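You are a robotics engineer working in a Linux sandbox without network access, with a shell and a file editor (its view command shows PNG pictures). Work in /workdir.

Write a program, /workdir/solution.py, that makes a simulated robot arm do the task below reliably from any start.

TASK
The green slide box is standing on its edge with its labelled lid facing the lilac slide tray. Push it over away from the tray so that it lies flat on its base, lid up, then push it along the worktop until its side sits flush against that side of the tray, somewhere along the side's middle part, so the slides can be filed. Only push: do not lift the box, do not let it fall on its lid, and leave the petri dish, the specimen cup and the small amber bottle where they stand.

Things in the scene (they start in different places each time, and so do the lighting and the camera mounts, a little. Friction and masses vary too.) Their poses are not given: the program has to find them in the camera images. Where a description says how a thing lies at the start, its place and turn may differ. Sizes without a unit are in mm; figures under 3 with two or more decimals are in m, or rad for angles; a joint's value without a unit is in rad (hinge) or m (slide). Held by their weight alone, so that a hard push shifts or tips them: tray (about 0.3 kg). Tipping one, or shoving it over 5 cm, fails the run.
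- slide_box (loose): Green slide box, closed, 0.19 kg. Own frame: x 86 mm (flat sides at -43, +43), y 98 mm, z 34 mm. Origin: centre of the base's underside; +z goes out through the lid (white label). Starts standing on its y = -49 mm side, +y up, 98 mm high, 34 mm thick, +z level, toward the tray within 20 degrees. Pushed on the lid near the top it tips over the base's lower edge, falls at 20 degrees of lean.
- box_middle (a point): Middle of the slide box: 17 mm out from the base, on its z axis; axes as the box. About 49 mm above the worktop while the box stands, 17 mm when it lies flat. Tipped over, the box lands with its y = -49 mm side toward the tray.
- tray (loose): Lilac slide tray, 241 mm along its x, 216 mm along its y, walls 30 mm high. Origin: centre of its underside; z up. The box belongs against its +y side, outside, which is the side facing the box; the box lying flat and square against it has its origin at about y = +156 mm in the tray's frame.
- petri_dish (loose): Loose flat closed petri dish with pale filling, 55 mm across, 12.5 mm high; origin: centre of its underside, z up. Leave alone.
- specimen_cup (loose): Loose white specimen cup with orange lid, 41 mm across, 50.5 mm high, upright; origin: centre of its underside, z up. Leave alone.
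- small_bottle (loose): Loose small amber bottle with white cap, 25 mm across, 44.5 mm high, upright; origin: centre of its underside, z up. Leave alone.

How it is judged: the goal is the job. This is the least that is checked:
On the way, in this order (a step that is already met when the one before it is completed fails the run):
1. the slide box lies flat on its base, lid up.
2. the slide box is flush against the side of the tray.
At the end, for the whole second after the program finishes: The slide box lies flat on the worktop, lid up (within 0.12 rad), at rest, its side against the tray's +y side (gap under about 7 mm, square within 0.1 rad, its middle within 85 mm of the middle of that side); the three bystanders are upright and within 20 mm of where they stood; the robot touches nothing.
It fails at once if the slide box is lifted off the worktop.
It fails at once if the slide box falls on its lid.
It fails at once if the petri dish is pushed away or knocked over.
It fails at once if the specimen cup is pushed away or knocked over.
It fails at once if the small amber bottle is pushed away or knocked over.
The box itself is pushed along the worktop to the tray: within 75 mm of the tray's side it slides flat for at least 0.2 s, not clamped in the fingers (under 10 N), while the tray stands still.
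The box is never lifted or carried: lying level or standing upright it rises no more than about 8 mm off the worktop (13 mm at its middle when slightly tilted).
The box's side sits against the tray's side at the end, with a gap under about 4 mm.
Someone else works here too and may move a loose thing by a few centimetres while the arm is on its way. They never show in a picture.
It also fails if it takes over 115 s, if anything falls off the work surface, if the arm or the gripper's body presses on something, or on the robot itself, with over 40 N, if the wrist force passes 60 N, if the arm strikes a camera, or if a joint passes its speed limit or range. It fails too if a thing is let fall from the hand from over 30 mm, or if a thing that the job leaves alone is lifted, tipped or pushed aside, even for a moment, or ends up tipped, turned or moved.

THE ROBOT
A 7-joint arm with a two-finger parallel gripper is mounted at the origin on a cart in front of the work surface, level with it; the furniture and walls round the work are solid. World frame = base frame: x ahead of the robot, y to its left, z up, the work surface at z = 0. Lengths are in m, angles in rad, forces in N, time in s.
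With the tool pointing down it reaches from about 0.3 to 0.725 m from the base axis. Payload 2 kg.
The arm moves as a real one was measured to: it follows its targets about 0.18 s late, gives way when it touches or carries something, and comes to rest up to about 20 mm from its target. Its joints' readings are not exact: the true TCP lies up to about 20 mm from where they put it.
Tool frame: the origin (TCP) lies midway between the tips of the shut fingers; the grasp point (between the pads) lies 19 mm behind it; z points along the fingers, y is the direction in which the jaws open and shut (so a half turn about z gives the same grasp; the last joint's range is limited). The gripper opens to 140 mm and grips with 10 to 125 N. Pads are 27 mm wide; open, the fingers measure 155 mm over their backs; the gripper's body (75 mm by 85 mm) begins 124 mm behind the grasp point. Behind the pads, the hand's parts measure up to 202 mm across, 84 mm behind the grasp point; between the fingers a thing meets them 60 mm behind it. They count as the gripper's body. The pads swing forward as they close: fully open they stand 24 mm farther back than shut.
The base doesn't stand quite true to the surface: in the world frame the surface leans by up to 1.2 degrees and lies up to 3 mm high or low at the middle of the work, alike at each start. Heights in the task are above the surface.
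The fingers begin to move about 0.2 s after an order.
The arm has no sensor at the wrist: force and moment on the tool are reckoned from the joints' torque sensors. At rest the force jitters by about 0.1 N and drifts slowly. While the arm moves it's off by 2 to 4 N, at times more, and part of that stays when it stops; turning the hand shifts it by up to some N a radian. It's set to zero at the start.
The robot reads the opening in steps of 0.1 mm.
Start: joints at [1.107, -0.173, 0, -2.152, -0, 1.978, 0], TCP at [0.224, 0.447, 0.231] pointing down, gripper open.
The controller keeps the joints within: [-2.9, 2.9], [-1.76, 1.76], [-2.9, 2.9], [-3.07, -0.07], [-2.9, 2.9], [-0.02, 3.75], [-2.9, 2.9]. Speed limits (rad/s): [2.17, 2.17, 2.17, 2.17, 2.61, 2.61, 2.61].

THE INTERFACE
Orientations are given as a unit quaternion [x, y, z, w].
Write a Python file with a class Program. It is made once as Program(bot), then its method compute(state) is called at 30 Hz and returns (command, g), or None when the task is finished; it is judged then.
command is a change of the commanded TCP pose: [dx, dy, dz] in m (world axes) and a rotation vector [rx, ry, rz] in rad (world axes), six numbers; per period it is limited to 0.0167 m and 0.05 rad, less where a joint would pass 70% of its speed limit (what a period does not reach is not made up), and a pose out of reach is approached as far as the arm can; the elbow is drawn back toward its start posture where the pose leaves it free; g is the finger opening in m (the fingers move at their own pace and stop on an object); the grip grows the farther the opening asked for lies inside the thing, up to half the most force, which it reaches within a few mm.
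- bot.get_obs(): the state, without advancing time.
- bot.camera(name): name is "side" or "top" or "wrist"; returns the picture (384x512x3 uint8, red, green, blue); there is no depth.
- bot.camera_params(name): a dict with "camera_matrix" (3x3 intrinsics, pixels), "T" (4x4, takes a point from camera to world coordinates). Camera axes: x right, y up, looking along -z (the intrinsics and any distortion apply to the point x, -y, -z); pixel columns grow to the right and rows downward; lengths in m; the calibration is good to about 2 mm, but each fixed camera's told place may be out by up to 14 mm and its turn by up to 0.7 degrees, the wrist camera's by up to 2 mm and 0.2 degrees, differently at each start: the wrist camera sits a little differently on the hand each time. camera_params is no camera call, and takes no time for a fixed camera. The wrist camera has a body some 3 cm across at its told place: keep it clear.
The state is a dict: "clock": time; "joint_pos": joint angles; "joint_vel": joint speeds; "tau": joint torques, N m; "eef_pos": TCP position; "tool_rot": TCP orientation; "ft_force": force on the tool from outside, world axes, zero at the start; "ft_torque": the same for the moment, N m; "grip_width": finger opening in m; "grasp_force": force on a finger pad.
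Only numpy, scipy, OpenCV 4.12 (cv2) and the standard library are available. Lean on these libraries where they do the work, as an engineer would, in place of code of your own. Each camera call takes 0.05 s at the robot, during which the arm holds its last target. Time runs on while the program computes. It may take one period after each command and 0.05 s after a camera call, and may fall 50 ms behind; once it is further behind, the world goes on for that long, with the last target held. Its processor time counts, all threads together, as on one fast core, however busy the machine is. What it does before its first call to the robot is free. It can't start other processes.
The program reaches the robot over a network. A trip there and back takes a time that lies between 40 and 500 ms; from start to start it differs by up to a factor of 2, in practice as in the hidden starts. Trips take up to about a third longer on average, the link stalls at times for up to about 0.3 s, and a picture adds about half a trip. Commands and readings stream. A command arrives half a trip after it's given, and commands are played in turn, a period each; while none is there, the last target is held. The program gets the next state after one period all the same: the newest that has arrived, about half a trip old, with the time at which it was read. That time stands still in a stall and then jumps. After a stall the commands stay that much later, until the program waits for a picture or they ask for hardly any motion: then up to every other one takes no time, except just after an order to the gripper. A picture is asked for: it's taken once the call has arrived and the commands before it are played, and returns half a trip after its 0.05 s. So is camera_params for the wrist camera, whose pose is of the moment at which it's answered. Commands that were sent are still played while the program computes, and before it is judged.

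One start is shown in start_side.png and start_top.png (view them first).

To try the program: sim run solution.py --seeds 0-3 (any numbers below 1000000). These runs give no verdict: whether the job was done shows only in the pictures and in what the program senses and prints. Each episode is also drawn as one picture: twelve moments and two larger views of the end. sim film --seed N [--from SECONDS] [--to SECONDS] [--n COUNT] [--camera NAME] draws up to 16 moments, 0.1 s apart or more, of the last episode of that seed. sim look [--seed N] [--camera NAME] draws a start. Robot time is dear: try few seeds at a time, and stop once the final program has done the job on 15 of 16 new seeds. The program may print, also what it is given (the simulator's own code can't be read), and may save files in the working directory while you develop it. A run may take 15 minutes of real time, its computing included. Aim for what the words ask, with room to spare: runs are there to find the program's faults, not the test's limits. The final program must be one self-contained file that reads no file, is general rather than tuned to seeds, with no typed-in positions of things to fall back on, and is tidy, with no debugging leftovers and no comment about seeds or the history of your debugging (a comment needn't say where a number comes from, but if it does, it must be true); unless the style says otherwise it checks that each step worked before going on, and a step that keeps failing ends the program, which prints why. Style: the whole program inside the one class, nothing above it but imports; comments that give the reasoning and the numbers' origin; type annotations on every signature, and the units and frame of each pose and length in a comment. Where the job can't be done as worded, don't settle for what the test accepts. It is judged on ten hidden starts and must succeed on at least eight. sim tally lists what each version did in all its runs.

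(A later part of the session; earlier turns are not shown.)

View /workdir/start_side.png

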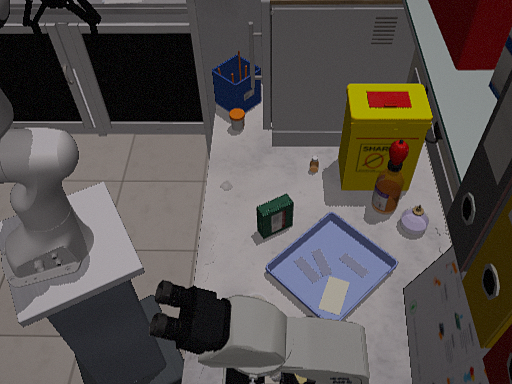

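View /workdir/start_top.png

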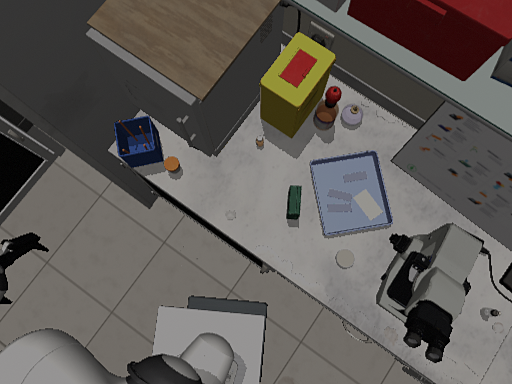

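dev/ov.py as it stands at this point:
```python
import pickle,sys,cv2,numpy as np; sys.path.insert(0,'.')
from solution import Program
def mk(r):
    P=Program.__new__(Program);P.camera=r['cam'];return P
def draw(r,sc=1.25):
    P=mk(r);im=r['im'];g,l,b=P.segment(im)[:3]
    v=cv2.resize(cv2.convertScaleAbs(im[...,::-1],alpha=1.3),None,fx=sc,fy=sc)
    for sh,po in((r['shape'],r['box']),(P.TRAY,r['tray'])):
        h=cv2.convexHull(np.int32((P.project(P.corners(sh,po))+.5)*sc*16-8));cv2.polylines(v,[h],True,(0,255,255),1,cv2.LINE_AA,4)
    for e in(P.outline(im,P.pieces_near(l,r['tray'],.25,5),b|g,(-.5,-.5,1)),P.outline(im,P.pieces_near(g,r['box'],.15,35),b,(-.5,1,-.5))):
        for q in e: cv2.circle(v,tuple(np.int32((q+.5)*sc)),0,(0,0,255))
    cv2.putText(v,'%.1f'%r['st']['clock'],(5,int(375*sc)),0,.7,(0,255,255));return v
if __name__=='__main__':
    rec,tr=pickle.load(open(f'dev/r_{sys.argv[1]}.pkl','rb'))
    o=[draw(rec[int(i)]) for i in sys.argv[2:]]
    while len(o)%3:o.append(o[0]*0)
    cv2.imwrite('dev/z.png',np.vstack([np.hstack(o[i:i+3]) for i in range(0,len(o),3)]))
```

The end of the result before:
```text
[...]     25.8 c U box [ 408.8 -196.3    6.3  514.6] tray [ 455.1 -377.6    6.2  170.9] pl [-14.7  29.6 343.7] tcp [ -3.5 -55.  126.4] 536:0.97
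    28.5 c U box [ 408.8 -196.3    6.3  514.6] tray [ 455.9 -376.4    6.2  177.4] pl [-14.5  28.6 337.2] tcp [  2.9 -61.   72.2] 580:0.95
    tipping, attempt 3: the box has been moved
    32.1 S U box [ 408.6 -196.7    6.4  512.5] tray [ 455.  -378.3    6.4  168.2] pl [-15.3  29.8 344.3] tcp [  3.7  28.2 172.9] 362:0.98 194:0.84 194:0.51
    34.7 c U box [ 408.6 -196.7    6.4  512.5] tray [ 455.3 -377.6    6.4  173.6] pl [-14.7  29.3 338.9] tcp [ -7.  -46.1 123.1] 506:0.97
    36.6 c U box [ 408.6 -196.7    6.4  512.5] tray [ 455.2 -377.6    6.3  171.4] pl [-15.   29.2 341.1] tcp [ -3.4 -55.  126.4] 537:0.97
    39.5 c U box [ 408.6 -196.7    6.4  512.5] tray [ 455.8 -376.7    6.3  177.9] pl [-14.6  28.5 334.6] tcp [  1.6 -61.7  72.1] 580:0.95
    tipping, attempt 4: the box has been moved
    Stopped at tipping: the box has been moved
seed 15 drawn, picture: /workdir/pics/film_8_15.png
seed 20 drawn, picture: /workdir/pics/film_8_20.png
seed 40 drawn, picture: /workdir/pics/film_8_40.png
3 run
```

```bash
cd /workdir; python3 dev/ov.py 198577 3 5 4; cp dev/z.png dev/z1.png; python3 dev/ov.py 215593 0 1 3; cp dev/z.png dev/z2.png;python3 dev/ov.py 237883 1 2 5; python3 -c "
import cv2,numpy as np
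cv2.imwrite('dev/z.png',np.vstack([cv2.imread('dev/'+f) for f in('z1.png','z2.png','z.png')]))
import pickle
np.set_printoptions(precision=3,suppress=True,linewidth=170)
print(pickle.load(open('dev/r_198577.pkl','rb'))[1][[i for i,t in enumerate(pickle.load(open('dev/r_198577.pkl','rb'))[1][:,0]) if 16.5<t<20][::4],:7])
"; sim film --seed 40 --from 17 --to 19.5 --n 4 --camera side;  sim film --seed 40 --from 17 --to 19.5 --n 4 --camera top
```

View /workdir/dev/z.png

```text
[[ 16.817   0.595  -0.065   0.176  -0.541  -0.435   0.204]
 [ 16.967   0.595  -0.065   0.176  -0.444  -0.448   0.08 ]
 [ 17.1     0.595  -0.065   0.176  -0.444  -0.478   0.239]
 [ 17.233   0.595  -0.065   0.176  -0.362  -0.42    0.257]
 [ 17.35    0.595  -0.065   0.176  -0.151  -0.404   1.252]
 [ 17.508   0.591  -0.063   0.17    0.544  -0.764   2.048]
 [ 17.642   0.588  -0.057   0.158  -0.386  -2.199  -0.205]
 [ 17.767   0.588  -0.05    0.142   0.408  -3.873   0.059]
 [ 17.883   0.589  -0.043   0.125  -1.637  -7.286   1.357]
 [ 18.025   0.588  -0.043   0.107  -2.489  -9.893   2.457]
 [ 18.1     0.588  -0.043   0.098  -6.848 -10.001   4.979]
 [ 18.283   0.587  -0.042   0.081  -7.715 -14.49    3.348]
 [ 18.717   0.585  -0.042   0.071  -7.953 -15.087   2.777]
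 [ 18.842   0.585  -0.042   0.071  -7.674 -15.031   2.669]
 [ 18.975   0.585  -0.042   0.071  -7.74  -14.922   2.747]
 [ 19.117   0.585  -0.042   0.071  -8.062 -14.913   2.874]
 [ 19.233   0.585  -0.042   0.071  -7.507 -13.72    2.933]
 [ 19.333   0.585  -0.043   0.071  -4.982 -11.205  -1.614]
 [ 19.483   0.587  -0.043   0.073  -4.672  -7.833  -3.587]
 [ 19.933   0.591  -0.045   0.091  -3.897  -6.898  -1.433]]
picture: /workdir/pics/part_0_40.png
picture: /workdir/pics/part_1_40.png
```

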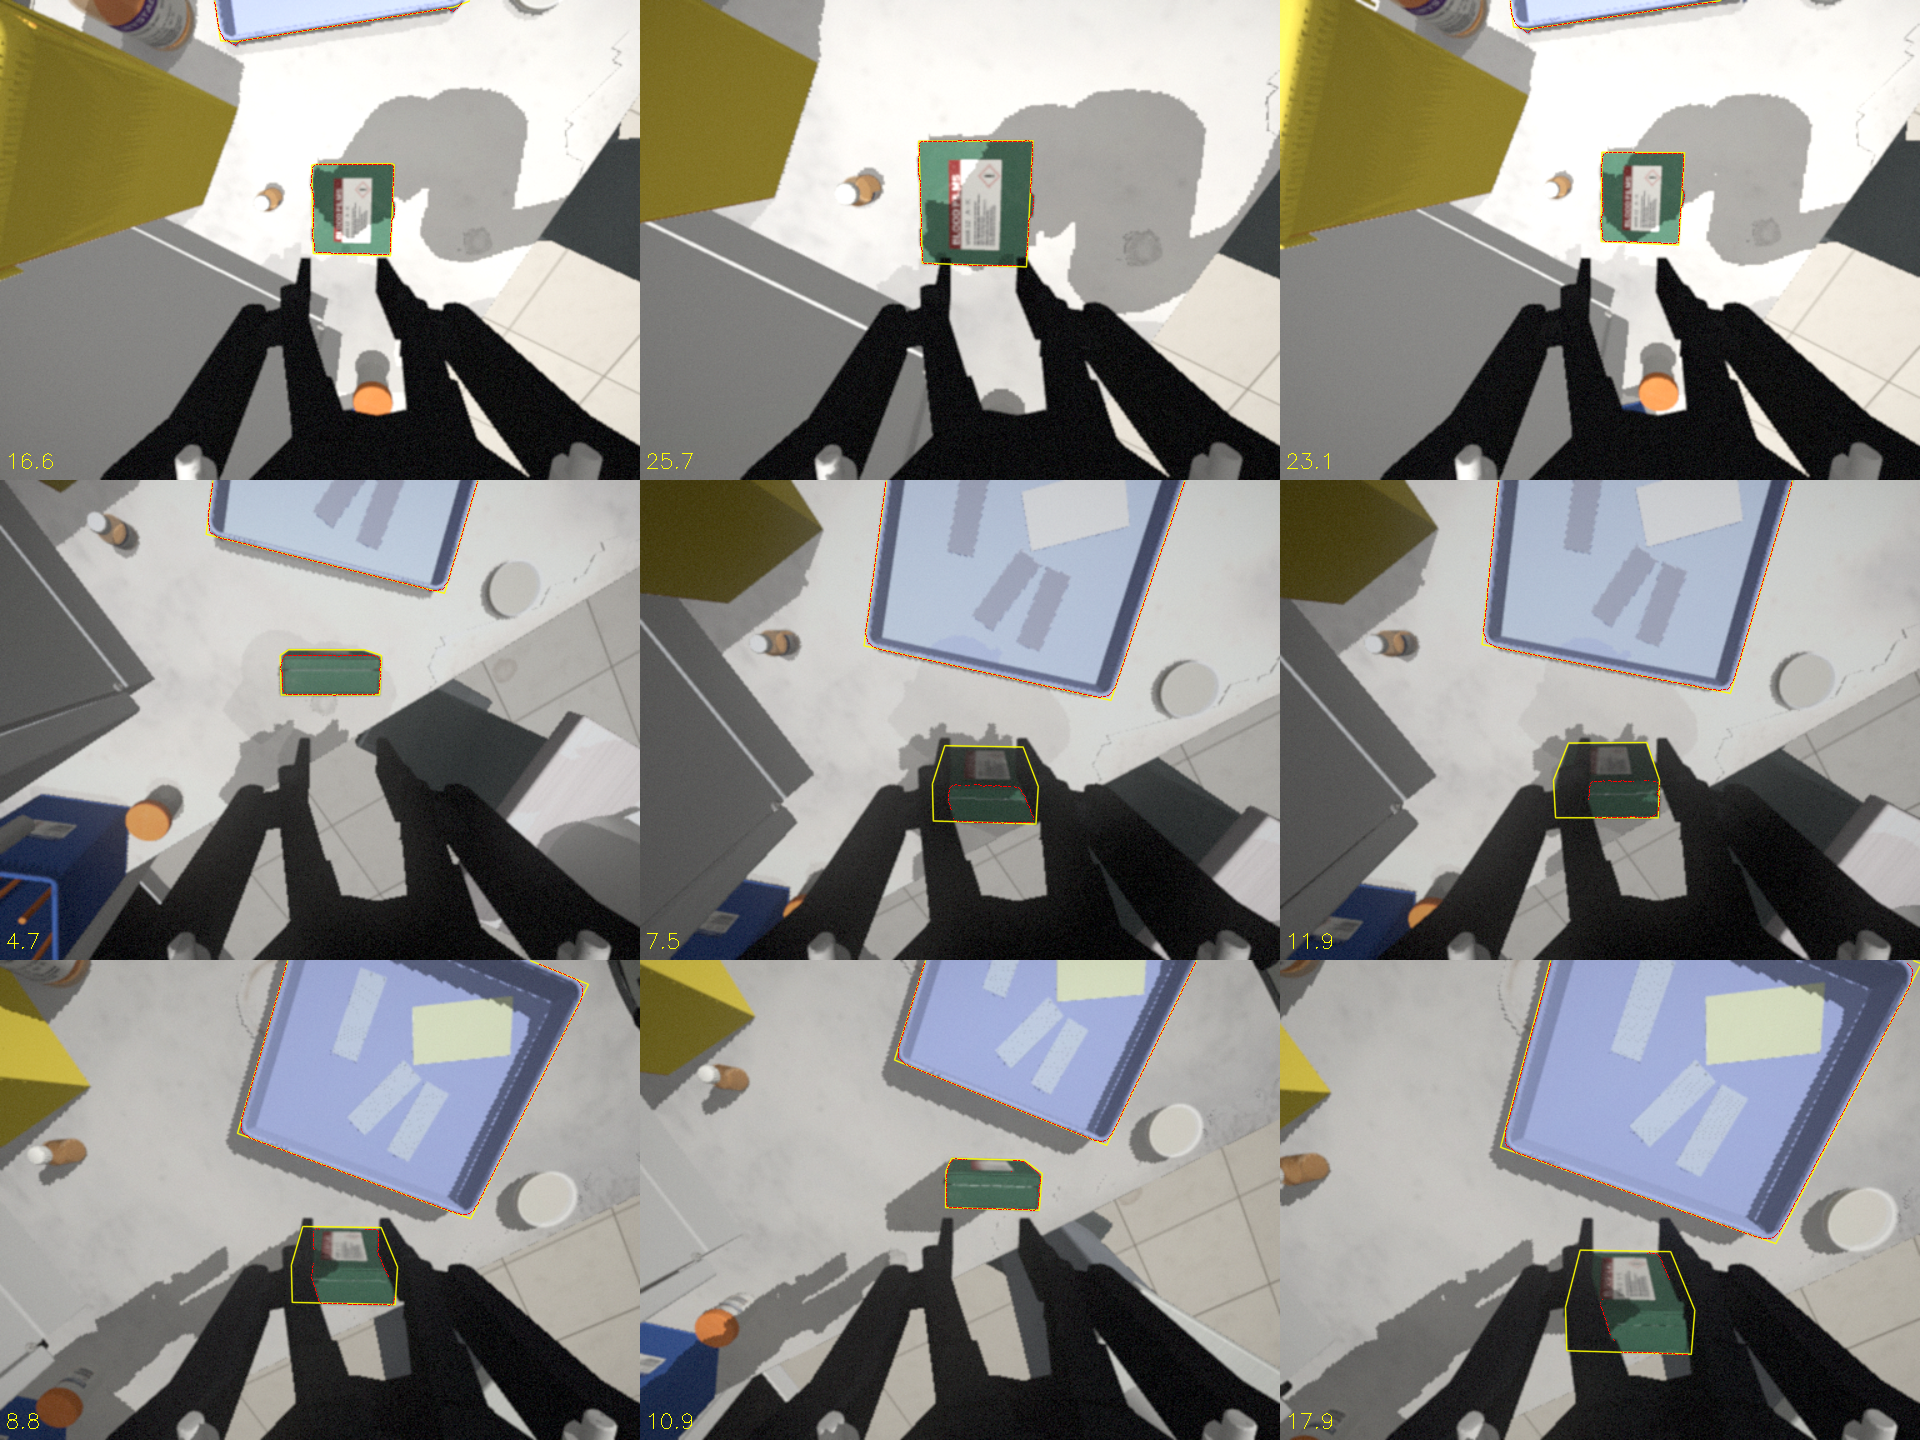

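View /workdir/pics/part_0_40.png

View /workdir/pics/part_1_40.png

```bash
cd /workdir; python3 - <<'E'
import sys; sys.path.insert(0,'dev')
from ov import *
np.set_printoptions(precision=3,suppress=True,linewidth=170)
rec,tr=pickle.load(open('dev/r_215593.pkl','rb'));im=rec[1]['im']
print(cv2.blur(im,(5,5))[[215,225,235,250,265]][:,[225,250,255,296,300,320]].tolist())
rec,tr=pickle.load(open('dev/r_237883.pkl','rb'));im=rec[5]['im']
print(cv2.blur(im,(5,5))[[240,260,280]][:,[230,240,250,290,320,330]].tolist())
rec,tr=pickle.load(open('dev/r_198577.pkl','rb'))
print(rec[5]['st'])
from scipy.spatial.transform import Rotation as R
for k in(3,4,5):print(R.from_quat(rec[k]['st']['tool_rot']).as_matrix()[:,2])
# incubator foot in the wrist picture
print(Program.on_level(rec[3]['cam'],np.array([[135,228],[322,322],[203,205]])/1.25,0.005))
for i in range(0,len(tr),3):
    if np.linalg.norm(tr[i,4:7])>7: print(tr[i,:7])
E
```

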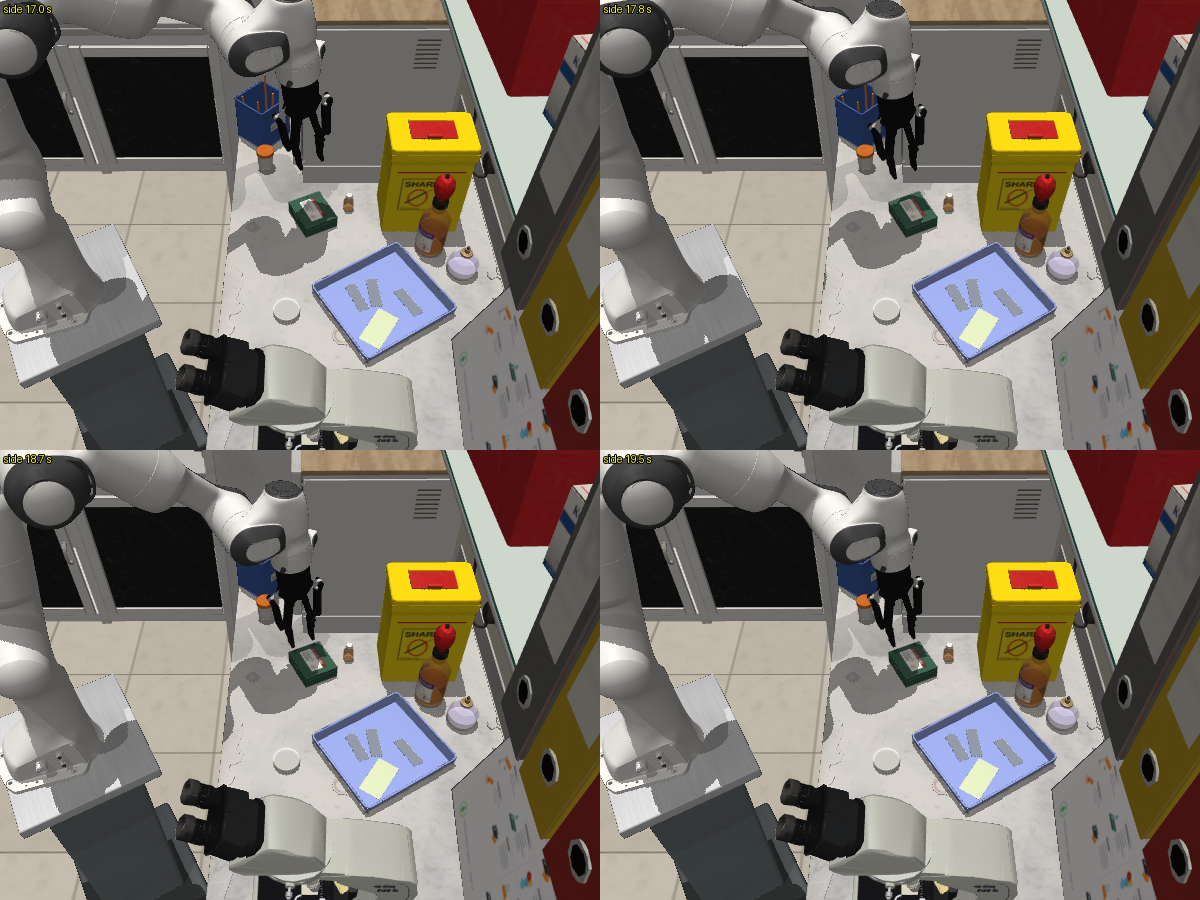

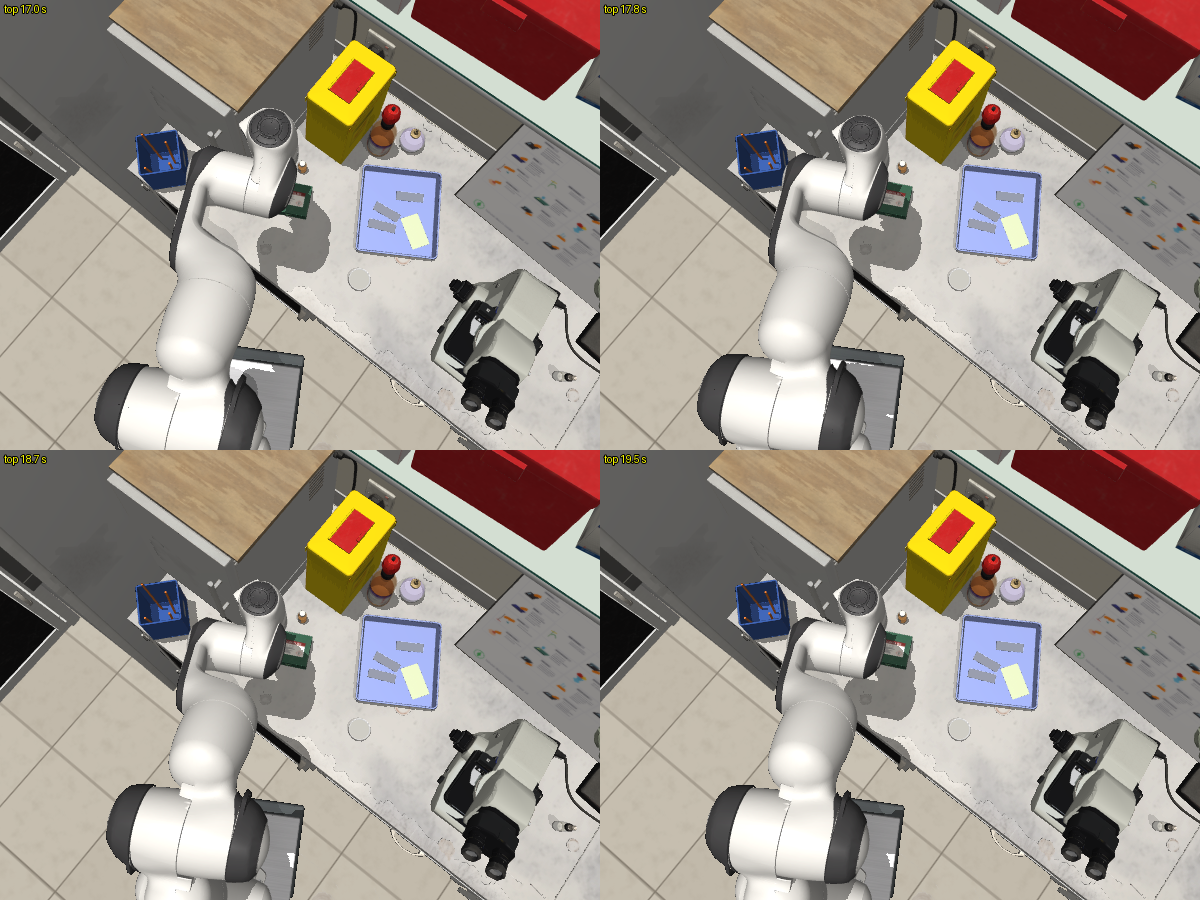

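```text
[[[105, 104, 102], [45, 49, 46], [46, 50, 47], [55, 59, 56], [55, 57, 55], [155, 153, 150]], [[112, 110, 108], [37, 41, 38], [36, 41, 38], [37, 42, 39], [36, 38, 36], [69, 68, 68]], [[40, 40, 39], [32, 38, 34], [32, 39, 35], [45, 49, 46], [30, 34, 31], [34, 34, 33]], [[30, 29, 28], [37, 52, 44], [37, 52, 44], [37, 53, 44], [45, 67, 56], [28, 28, 28]], [[26, 25, 25], [32, 43, 36], [34, 49, 42], [35, 50, 42], [36, 51, 42], [24, 24, 22]]]
[[[32, 32, 32], [32, 32, 32], [35, 40, 37], [129, 126, 122], [24, 24, 27], [24, 24, 27]], [[26, 26, 27], [26, 26, 26], [29, 31, 30], [108, 108, 105], [20, 20, 19], [22, 22, 23]], [[21, 20, 22], [22, 21, 23], [24, 24, 25], [45, 66, 54], [44, 65, 54], [16, 17, 17]]]
{'clock': 25.7, 'joint_pos': array([-0.076,  0.172,  0.008, -2.199, -0.005,  2.482, -1.556]), 'joint_vel': array([-0.   ,  0.003,  0.003, -0.001,  0.002, -0.002,  0.002]), 'tau': array([  9.507, -34.372,   8.356,  22.454,   0.411,   3.997,   0.381]), 'eef_pos': array([ 0.587, -0.04 ,  0.073]), 'tool_rot': array([0.733, 0.678, 0.037, 0.041]), 'ft_force': array([ -7.392, -15.755,   1.637]), 'ft_torque': array([-0.729,  0.791, -0.138]), 'grasp_force': 0.0, 'grip_width': 0.045953999999999995}
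[ 0.138 -0.008 -0.99 ]
[ 0.146 -0.02  -0.989]
[ 0.111 -0.009 -0.994]
[[ 0.885 -0.078]
 [ 0.646  0.063]
 [ 0.784 -0.102]]
[ 17.85    0.589  -0.044   0.129  -3.34  -10.076   2.99 ]
[17.958  0.588 -0.043  0.115 -2.888 -8.087  2.488]
[18.025  0.588 -0.043  0.107 -2.489 -9.893  2.457]
[ 18.1     0.588  -0.043   0.098  -6.848 -10.001   4.979]
[ 18.25    0.587  -0.042   0.083  -7.886 -15.352   2.996]
[ 18.642   0.586  -0.042   0.071  -7.831 -15.198   3.017]
[ 18.75    0.585  -0.042   0.071  -7.783 -15.068   2.836]
[ 18.842   0.585  -0.042   0.071  -7.674 -15.031   2.669]
[ 18.95    0.585  -0.042   0.071  -7.706 -14.977   2.715]
[ 19.017   0.585  -0.042   0.071  -7.876 -14.994   2.87 ]
[ 19.15    0.585  -0.042   0.071  -8.018 -14.699   3.064]
[ 19.233   0.585  -0.042   0.071  -7.507 -13.72    2.933]
[ 19.3     0.585  -0.043   0.071  -5.653 -11.961   0.116]
[19.442  0.586 -0.043  0.072 -5.146 -8.637 -3.393]
[19.842  0.591 -0.045  0.09  -3.478 -7.059 -1.641]
[19.933  0.591 -0.045  0.091 -3.897 -6.898 -1.433]
[20.05   0.591 -0.045  0.091 -3.83  -6.89  -1.26 ]
[20.133  0.591 -0.045  0.091 -3.9   -6.959 -1.249]
[20.225  0.591 -0.045  0.091 -3.865 -6.908 -1.167]
[20.317  0.591 -0.045  0.091 -3.896 -6.987 -1.091]
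[20.417  0.591 -0.045  0.091 -3.972 -7.01  -1.305]
[20.533  0.591 -0.045  0.091 -3.898 -6.796 -1.667]
[20.642  0.59  -0.045  0.091 -3.685 -6.639 -3.726]
[20.733  0.589 -0.045  0.095 -5.01  -8.172 -3.72 ]
[20.842  0.589 -0.046  0.107 -5.7   -7.582 -2.282]
[21.233  0.591 -0.047  0.141 -4.224 -7.581 -2.75 ]
[21.35   0.591 -0.047  0.141 -4.43  -7.582 -2.386]
[21.45   0.591 -0.047  0.141 -4.295 -7.618 -2.464]
[21.533  0.591 -0.047  0.141 -4.342 -7.619 -2.502]
[21.608  0.591 -0.047  0.141 -4.294 -7.547 -2.45 ]
[21.758  0.591 -0.047  0.141 -4.266 -7.589 -2.573]
[21.825  0.591 -0.047  0.141 -4.282 -7.53  -2.479]
[21.825  0.591 -0.047  0.141 -4.282 -7.53  -2.479]
[22.008  0.591 -0.048  0.142 -2.3   -5.521 -4.982]
[24.2    0.594 -0.046  0.152 -0.856 -6.993  2.072]
[24.308  0.593 -0.045  0.136 -4.591 -9.018  3.215]
[ 24.383   0.592  -0.044   0.125  -5.603 -11.45    5.118]
[ 24.467   0.591  -0.043   0.113  -6.378 -13.879   3.914]
[ 24.608   0.59   -0.042   0.095  -7.602 -14.451   3.683]
[ 24.708   0.589  -0.041   0.085  -8.723 -16.253   4.678]
[ 25.133   0.587  -0.04    0.074  -7.184 -15.361   1.346]
[ 25.233   0.587  -0.04    0.073  -7.295 -15.475   1.741]
[ 25.8     0.587  -0.04    0.073  -7.379 -15.788   1.715]
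[ 25.842   0.587  -0.04    0.073  -7.294 -15.831   1.624]
[ 25.992   0.587  -0.04    0.073  -7.403 -15.837   1.615]
[ 26.108   0.587  -0.04    0.073  -8.717 -17.589   2.567]
[ 26.208   0.588  -0.04    0.073 -13.277 -22.478   5.209]
[ 26.317   0.591  -0.039   0.073 -16.912 -29.995   8.177]
[ 26.658   0.595  -0.039   0.069 -18.449 -31.256   9.394]
[ 26.725   0.595  -0.039   0.069 -18.26  -31.037   9.338]
[ 26.875   0.595  -0.039   0.069 -18.222 -31.063   9.446]
[ 26.983   0.595  -0.039   0.069 -18.384 -31.165   9.308]
[ 27.1     0.595  -0.039   0.069 -18.331 -31.219   9.162]
[ 27.192   0.595  -0.039   0.069 -18.392 -31.291   9.34 ]
[ 27.258   0.595  -0.039   0.069 -18.595 -31.234   9.362]
[ 27.375   0.595  -0.039   0.069 -18.588 -30.91    9.335]
[ 27.483   0.595  -0.039   0.069 -17.251 -28.064   8.787]
[ 27.592   0.595  -0.039   0.069 -14.867 -23.771   7.239]
[ 27.658   0.595  -0.04    0.069 -13.62  -21.021   6.454]
[ 28.125   0.595  -0.04    0.069  -8.534 -16.705   4.864]
[ 28.183   0.595  -0.04    0.069  -8.575 -16.682   4.78 ]
[ 28.325   0.595  -0.04    0.069  -8.682 -16.74    4.849]
[ 28.425   0.595  -0.04    0.069  -8.611 -16.725   4.779]
[ 28.475   0.595  -0.04    0.069  -8.659 -16.727   4.73 ]
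[ 28.617   0.595  -0.04    0.069  -8.645 -16.731   4.819]
[ 28.725   0.594  -0.04    0.069  -8.372 -16.534   2.92 ]
[ 28.825   0.592  -0.04    0.069  -7.795 -15.361  -2.452]
[ 28.925   0.588  -0.04    0.07   -8.526 -15.148  -6.44 ]
[ 29.025   0.585  -0.04    0.075  -8.673 -16.127  -6.788]
[ 29.125   0.584  -0.04    0.085  -8.996 -18.249  -5.637]
[ 29.492   0.587  -0.041   0.117  -9.3   -17.219  -3.266]
[ 29.608   0.587  -0.041   0.118  -9.364 -17.685  -2.217]
[ 29.692   0.587  -0.041   0.118  -9.616 -17.586  -2.115]
[ 29.775   0.587  -0.041   0.118  -9.58  -17.64   -2.095]
[ 29.875   0.587  -0.041   0.118  -9.582 -17.65   -2.13 ]
[ 29.875   0.587  -0.041   0.118  -9.582 -17.65   -2.13 ]
[ 29.875   0.587  -0.041   0.118  -9.582 -17.65   -2.13 ]
[ 30.192   0.587  -0.041   0.118  -9.608 -17.716  -2.116]
[ 30.308   0.587  -0.041   0.118  -9.524 -17.653  -2.089]
[ 30.383   0.587  -0.041   0.118  -9.495 -17.727  -2.485]
[ 30.5     0.587  -0.041   0.119  -9.826 -15.704  -5.857]
[ 30.9     0.602  -0.048   0.175  -6.126 -12.915  -2.405]
[ 30.975   0.602  -0.048   0.178  -6.298 -10.951  -2.398]
[ 31.108   0.603  -0.048   0.179  -6.83  -11.603  -2.009]
[ 31.175   0.603  -0.048   0.179  -6.889 -11.486  -2.194]
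[ 31.292   0.603  -0.048   0.179  -6.716 -11.555  -2.327]
[ 31.917   0.603  -0.048   0.179  -6.713 -11.577  -2.269]
[ 32.042   0.603  -0.048   0.179  -6.682 -11.539  -2.322]
[ 32.133   0.603  -0.048   0.179  -6.614 -11.533  -2.277]
[ 32.25    0.603  -0.048   0.179  -6.669 -11.502  -2.298]
[ 32.325   0.603  -0.048   0.179  -6.683 -11.421  -2.251]
[ 32.433   0.603  -0.048   0.179  -7.725 -12.094  -1.335]
[ 32.517   0.603  -0.047   0.179  -7.635 -12.796   2.274]
[ 32.583   0.602  -0.047   0.178  -6.938 -14.031   3.033]
[ 32.717   0.6    -0.045   0.171  -7.915 -16.617   5.518]
[ 32.817   0.599  -0.044   0.161  -8.532 -17.176   6.406]
[ 32.917   0.598  -0.044   0.147 -10.501 -18.676   5.291]
[ 33.042   0.597  -0.043   0.127 -11.556 -20.903   5.805]
[ 33.125   0.596  -0.042   0.115 -10.978 -22.029   7.312]
[ 33.217   0.595  -0.042   0.103 -13.04  -23.127   6.597]
[ 33.3     0.595  -0.042   0.094 -13.102 -24.036   6.166]
[ 33.742   0.593  -0.041   0.081 -14.479 -24.884   4.906]
[ 33.858   0.593  -0.041   0.081 -14.166 -24.825   4.713]
[ 33.967   0.593  -0.041   0.081 -14.095 -24.879   5.109]
[ 34.042   0.593  -0.041   0.081 -14.041 -24.918   5.224]
[ 34.15    0.593  -0.041   0.081 -13.976 -24.827   5.222]
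[ 34.2     0.593  -0.041   0.081 -14.028 -24.91    5.178]
[ 34.342   0.593  -0.041   0.081 -14.014 -24.983   5.211]
[ 34.458   0.593  -0.041   0.081 -14.045 -24.974   5.159]
[ 34.55    0.593  -0.041   0.081 -12.263 -24.703   3.278]
[ 34.558   0.593  -0.041   0.081 -12.054 -24.676   2.768]
[ 34.717   0.593  -0.041   0.081 -10.666 -21.935  -4.711]
[ 35.142   0.591  -0.041   0.084  -9.665 -19.818  -5.863]
[ 35.225   0.591  -0.041   0.085  -9.346 -19.229  -6.228]
[ 35.367   0.591  -0.041   0.086  -9.993 -18.918  -5.985]
[ 35.433   0.591  -0.041   0.086 -10.17  -18.991  -6.037]
[ 35.558   0.591  -0.041   0.086 -10.322 -18.999  -5.879]
[ 35.617   0.591  -0.041   0.086 -10.218 -18.969  -5.935]
[ 35.758   0.591  -0.041   0.086 -10.224 -18.932  -5.831]
[ 35.858   0.591  -0.041   0.086  -9.969 -18.807  -6.322]
[ 35.95    0.591  -0.041   0.086 -10.918 -20.071  -7.799]
[ 36.05    0.589  -0.041   0.091 -12.749 -21.143  -8.625]
[ 36.142   0.589  -0.041   0.1   -12.153 -21.532  -8.493]
[ 36.508   0.592  -0.042   0.143 -10.352 -20.474  -3.327]
[ 36.6     0.593  -0.042   0.144 -11.561 -20.254  -2.842]
[ 36.642   0.593  -0.042   0.144 -12.03  -20.548  -2.483]
[ 36.642   0.593  -0.042   0.144 -12.03  -20.548  -2.483]
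[ 36.917   0.593  -0.042   0.145 -12.293 -20.687  -2.552]
[ 37.025   0.593  -0.042   0.145 -12.312 -20.712  -2.467]
[ 37.125   0.593  -0.042   0.145 -12.274 -20.655  -2.52 ]
[ 37.217   0.593  -0.042   0.145 -12.373 -20.657  -2.57 ]
[ 37.292   0.593  -0.042   0.145 -12.296 -20.677  -2.719]
[ 37.417   0.593  -0.042   0.145 -12.737 -20.071  -5.919]
[ 37.5     0.592  -0.042   0.147 -11.555 -18.647  -5.424]
[ 37.875   0.602  -0.046   0.178  -8.353 -14.786  -2.948]
[ 37.983   0.603  -0.046   0.179  -8.813 -14.798  -3.076]
[ 38.075   0.603  -0.046   0.179  -9.049 -14.534  -3.125]
[ 38.742   0.603  -0.046   0.179  -9.009 -14.526  -2.909]
[ 38.842   0.603  -0.046   0.179  -9.036 -14.598  -2.928]
[ 38.933   0.603  -0.046   0.179  -9.069 -14.635  -2.905]
[ 39.033   0.603  -0.046   0.179  -9.064 -14.653  -2.89 ]
[ 39.1     0.603  -0.046   0.179  -9.069 -14.643  -2.85 ]
[ 39.225   0.603  -0.046   0.179  -9.003 -14.59   -2.904]
[ 39.325   0.603  -0.046   0.179  -8.809 -14.438  -0.653]
[ 39.375   0.603  -0.046   0.179  -8.814 -14.963   1.623]
[ 39.55    0.603  -0.046   0.176  -9.62  -18.825   7.3  ]
[ 39.65    0.603  -0.045   0.168 -10.703 -20.265   7.514]
[ 39.742   0.602  -0.045   0.156 -10.271 -22.435   5.9  ]
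[ 39.825   0.601  -0.044   0.143 -11.772 -24.385   6.166]
[ 39.942   0.6    -0.043   0.125 -14.762 -26.005   7.725]
[ 40.05    0.599  -0.043   0.111 -15.852 -28.553   8.611]
[ 40.133   0.599  -0.043   0.102 -15.238 -29.319   7.961]
[ 40.567   0.597  -0.042   0.089 -16.469 -29.267   7.231]
[ 40.65    0.597  -0.042   0.089 -16.106 -29.055   6.888]
[ 40.725   0.597  -0.042   0.089 -15.912 -28.93    6.898]
[ 40.858   0.596  -0.042   0.089 -15.868 -28.813   6.978]
[ 40.942   0.596  -0.042   0.089 -16.008 -28.778   7.037]
[ 41.05    0.596  -0.042   0.089 -15.988 -28.766   6.881]
[ 41.15    0.596  -0.042   0.089 -15.976 -28.792   6.924]
[ 41.225   0.596  -0.042   0.089 -15.893 -28.814   6.892]
[ 41.35    0.596  -0.042   0.089 -15.922 -28.861   6.874]
[ 41.442   0.597  -0.042   0.089 -13.555 -28.26    3.071]
[ 41.517   0.597  -0.042   0.089 -12.732 -27.26   -0.818]
[ 41.9     0.594  -0.042   0.089 -12.023 -25.96   -6.604]
[ 41.958   0.594  -0.042   0.089 -11.999 -25.974  -6.786]
[ 42.067   0.594  -0.042   0.089 -11.988 -26.02   -6.756]
[ 42.125   0.594  -0.042   0.089 -12.133 -25.973  -6.762]
[ 42.3     0.594  -0.042   0.089 -12.084 -26.016  -6.809]
[ 42.342   0.594  -0.042   0.089 -12.084 -25.989  -6.806]
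[ 42.5     0.594  -0.042   0.089 -12.046 -26.066  -7.386]
[ 42.567   0.593  -0.042   0.09  -12.499 -25.979  -8.095]
[ 42.642   0.592  -0.042   0.091 -13.459 -24.709  -9.434]
[ 42.783   0.59   -0.042   0.105 -14.589 -26.807  -9.722]
[ 43.192   0.594  -0.042   0.144 -12.242 -23.513  -4.983]
[ 43.283   0.594  -0.042   0.144 -13.037 -23.747  -4.456]
[ 43.367   0.594  -0.042   0.144 -12.886 -23.708  -4.553]
```

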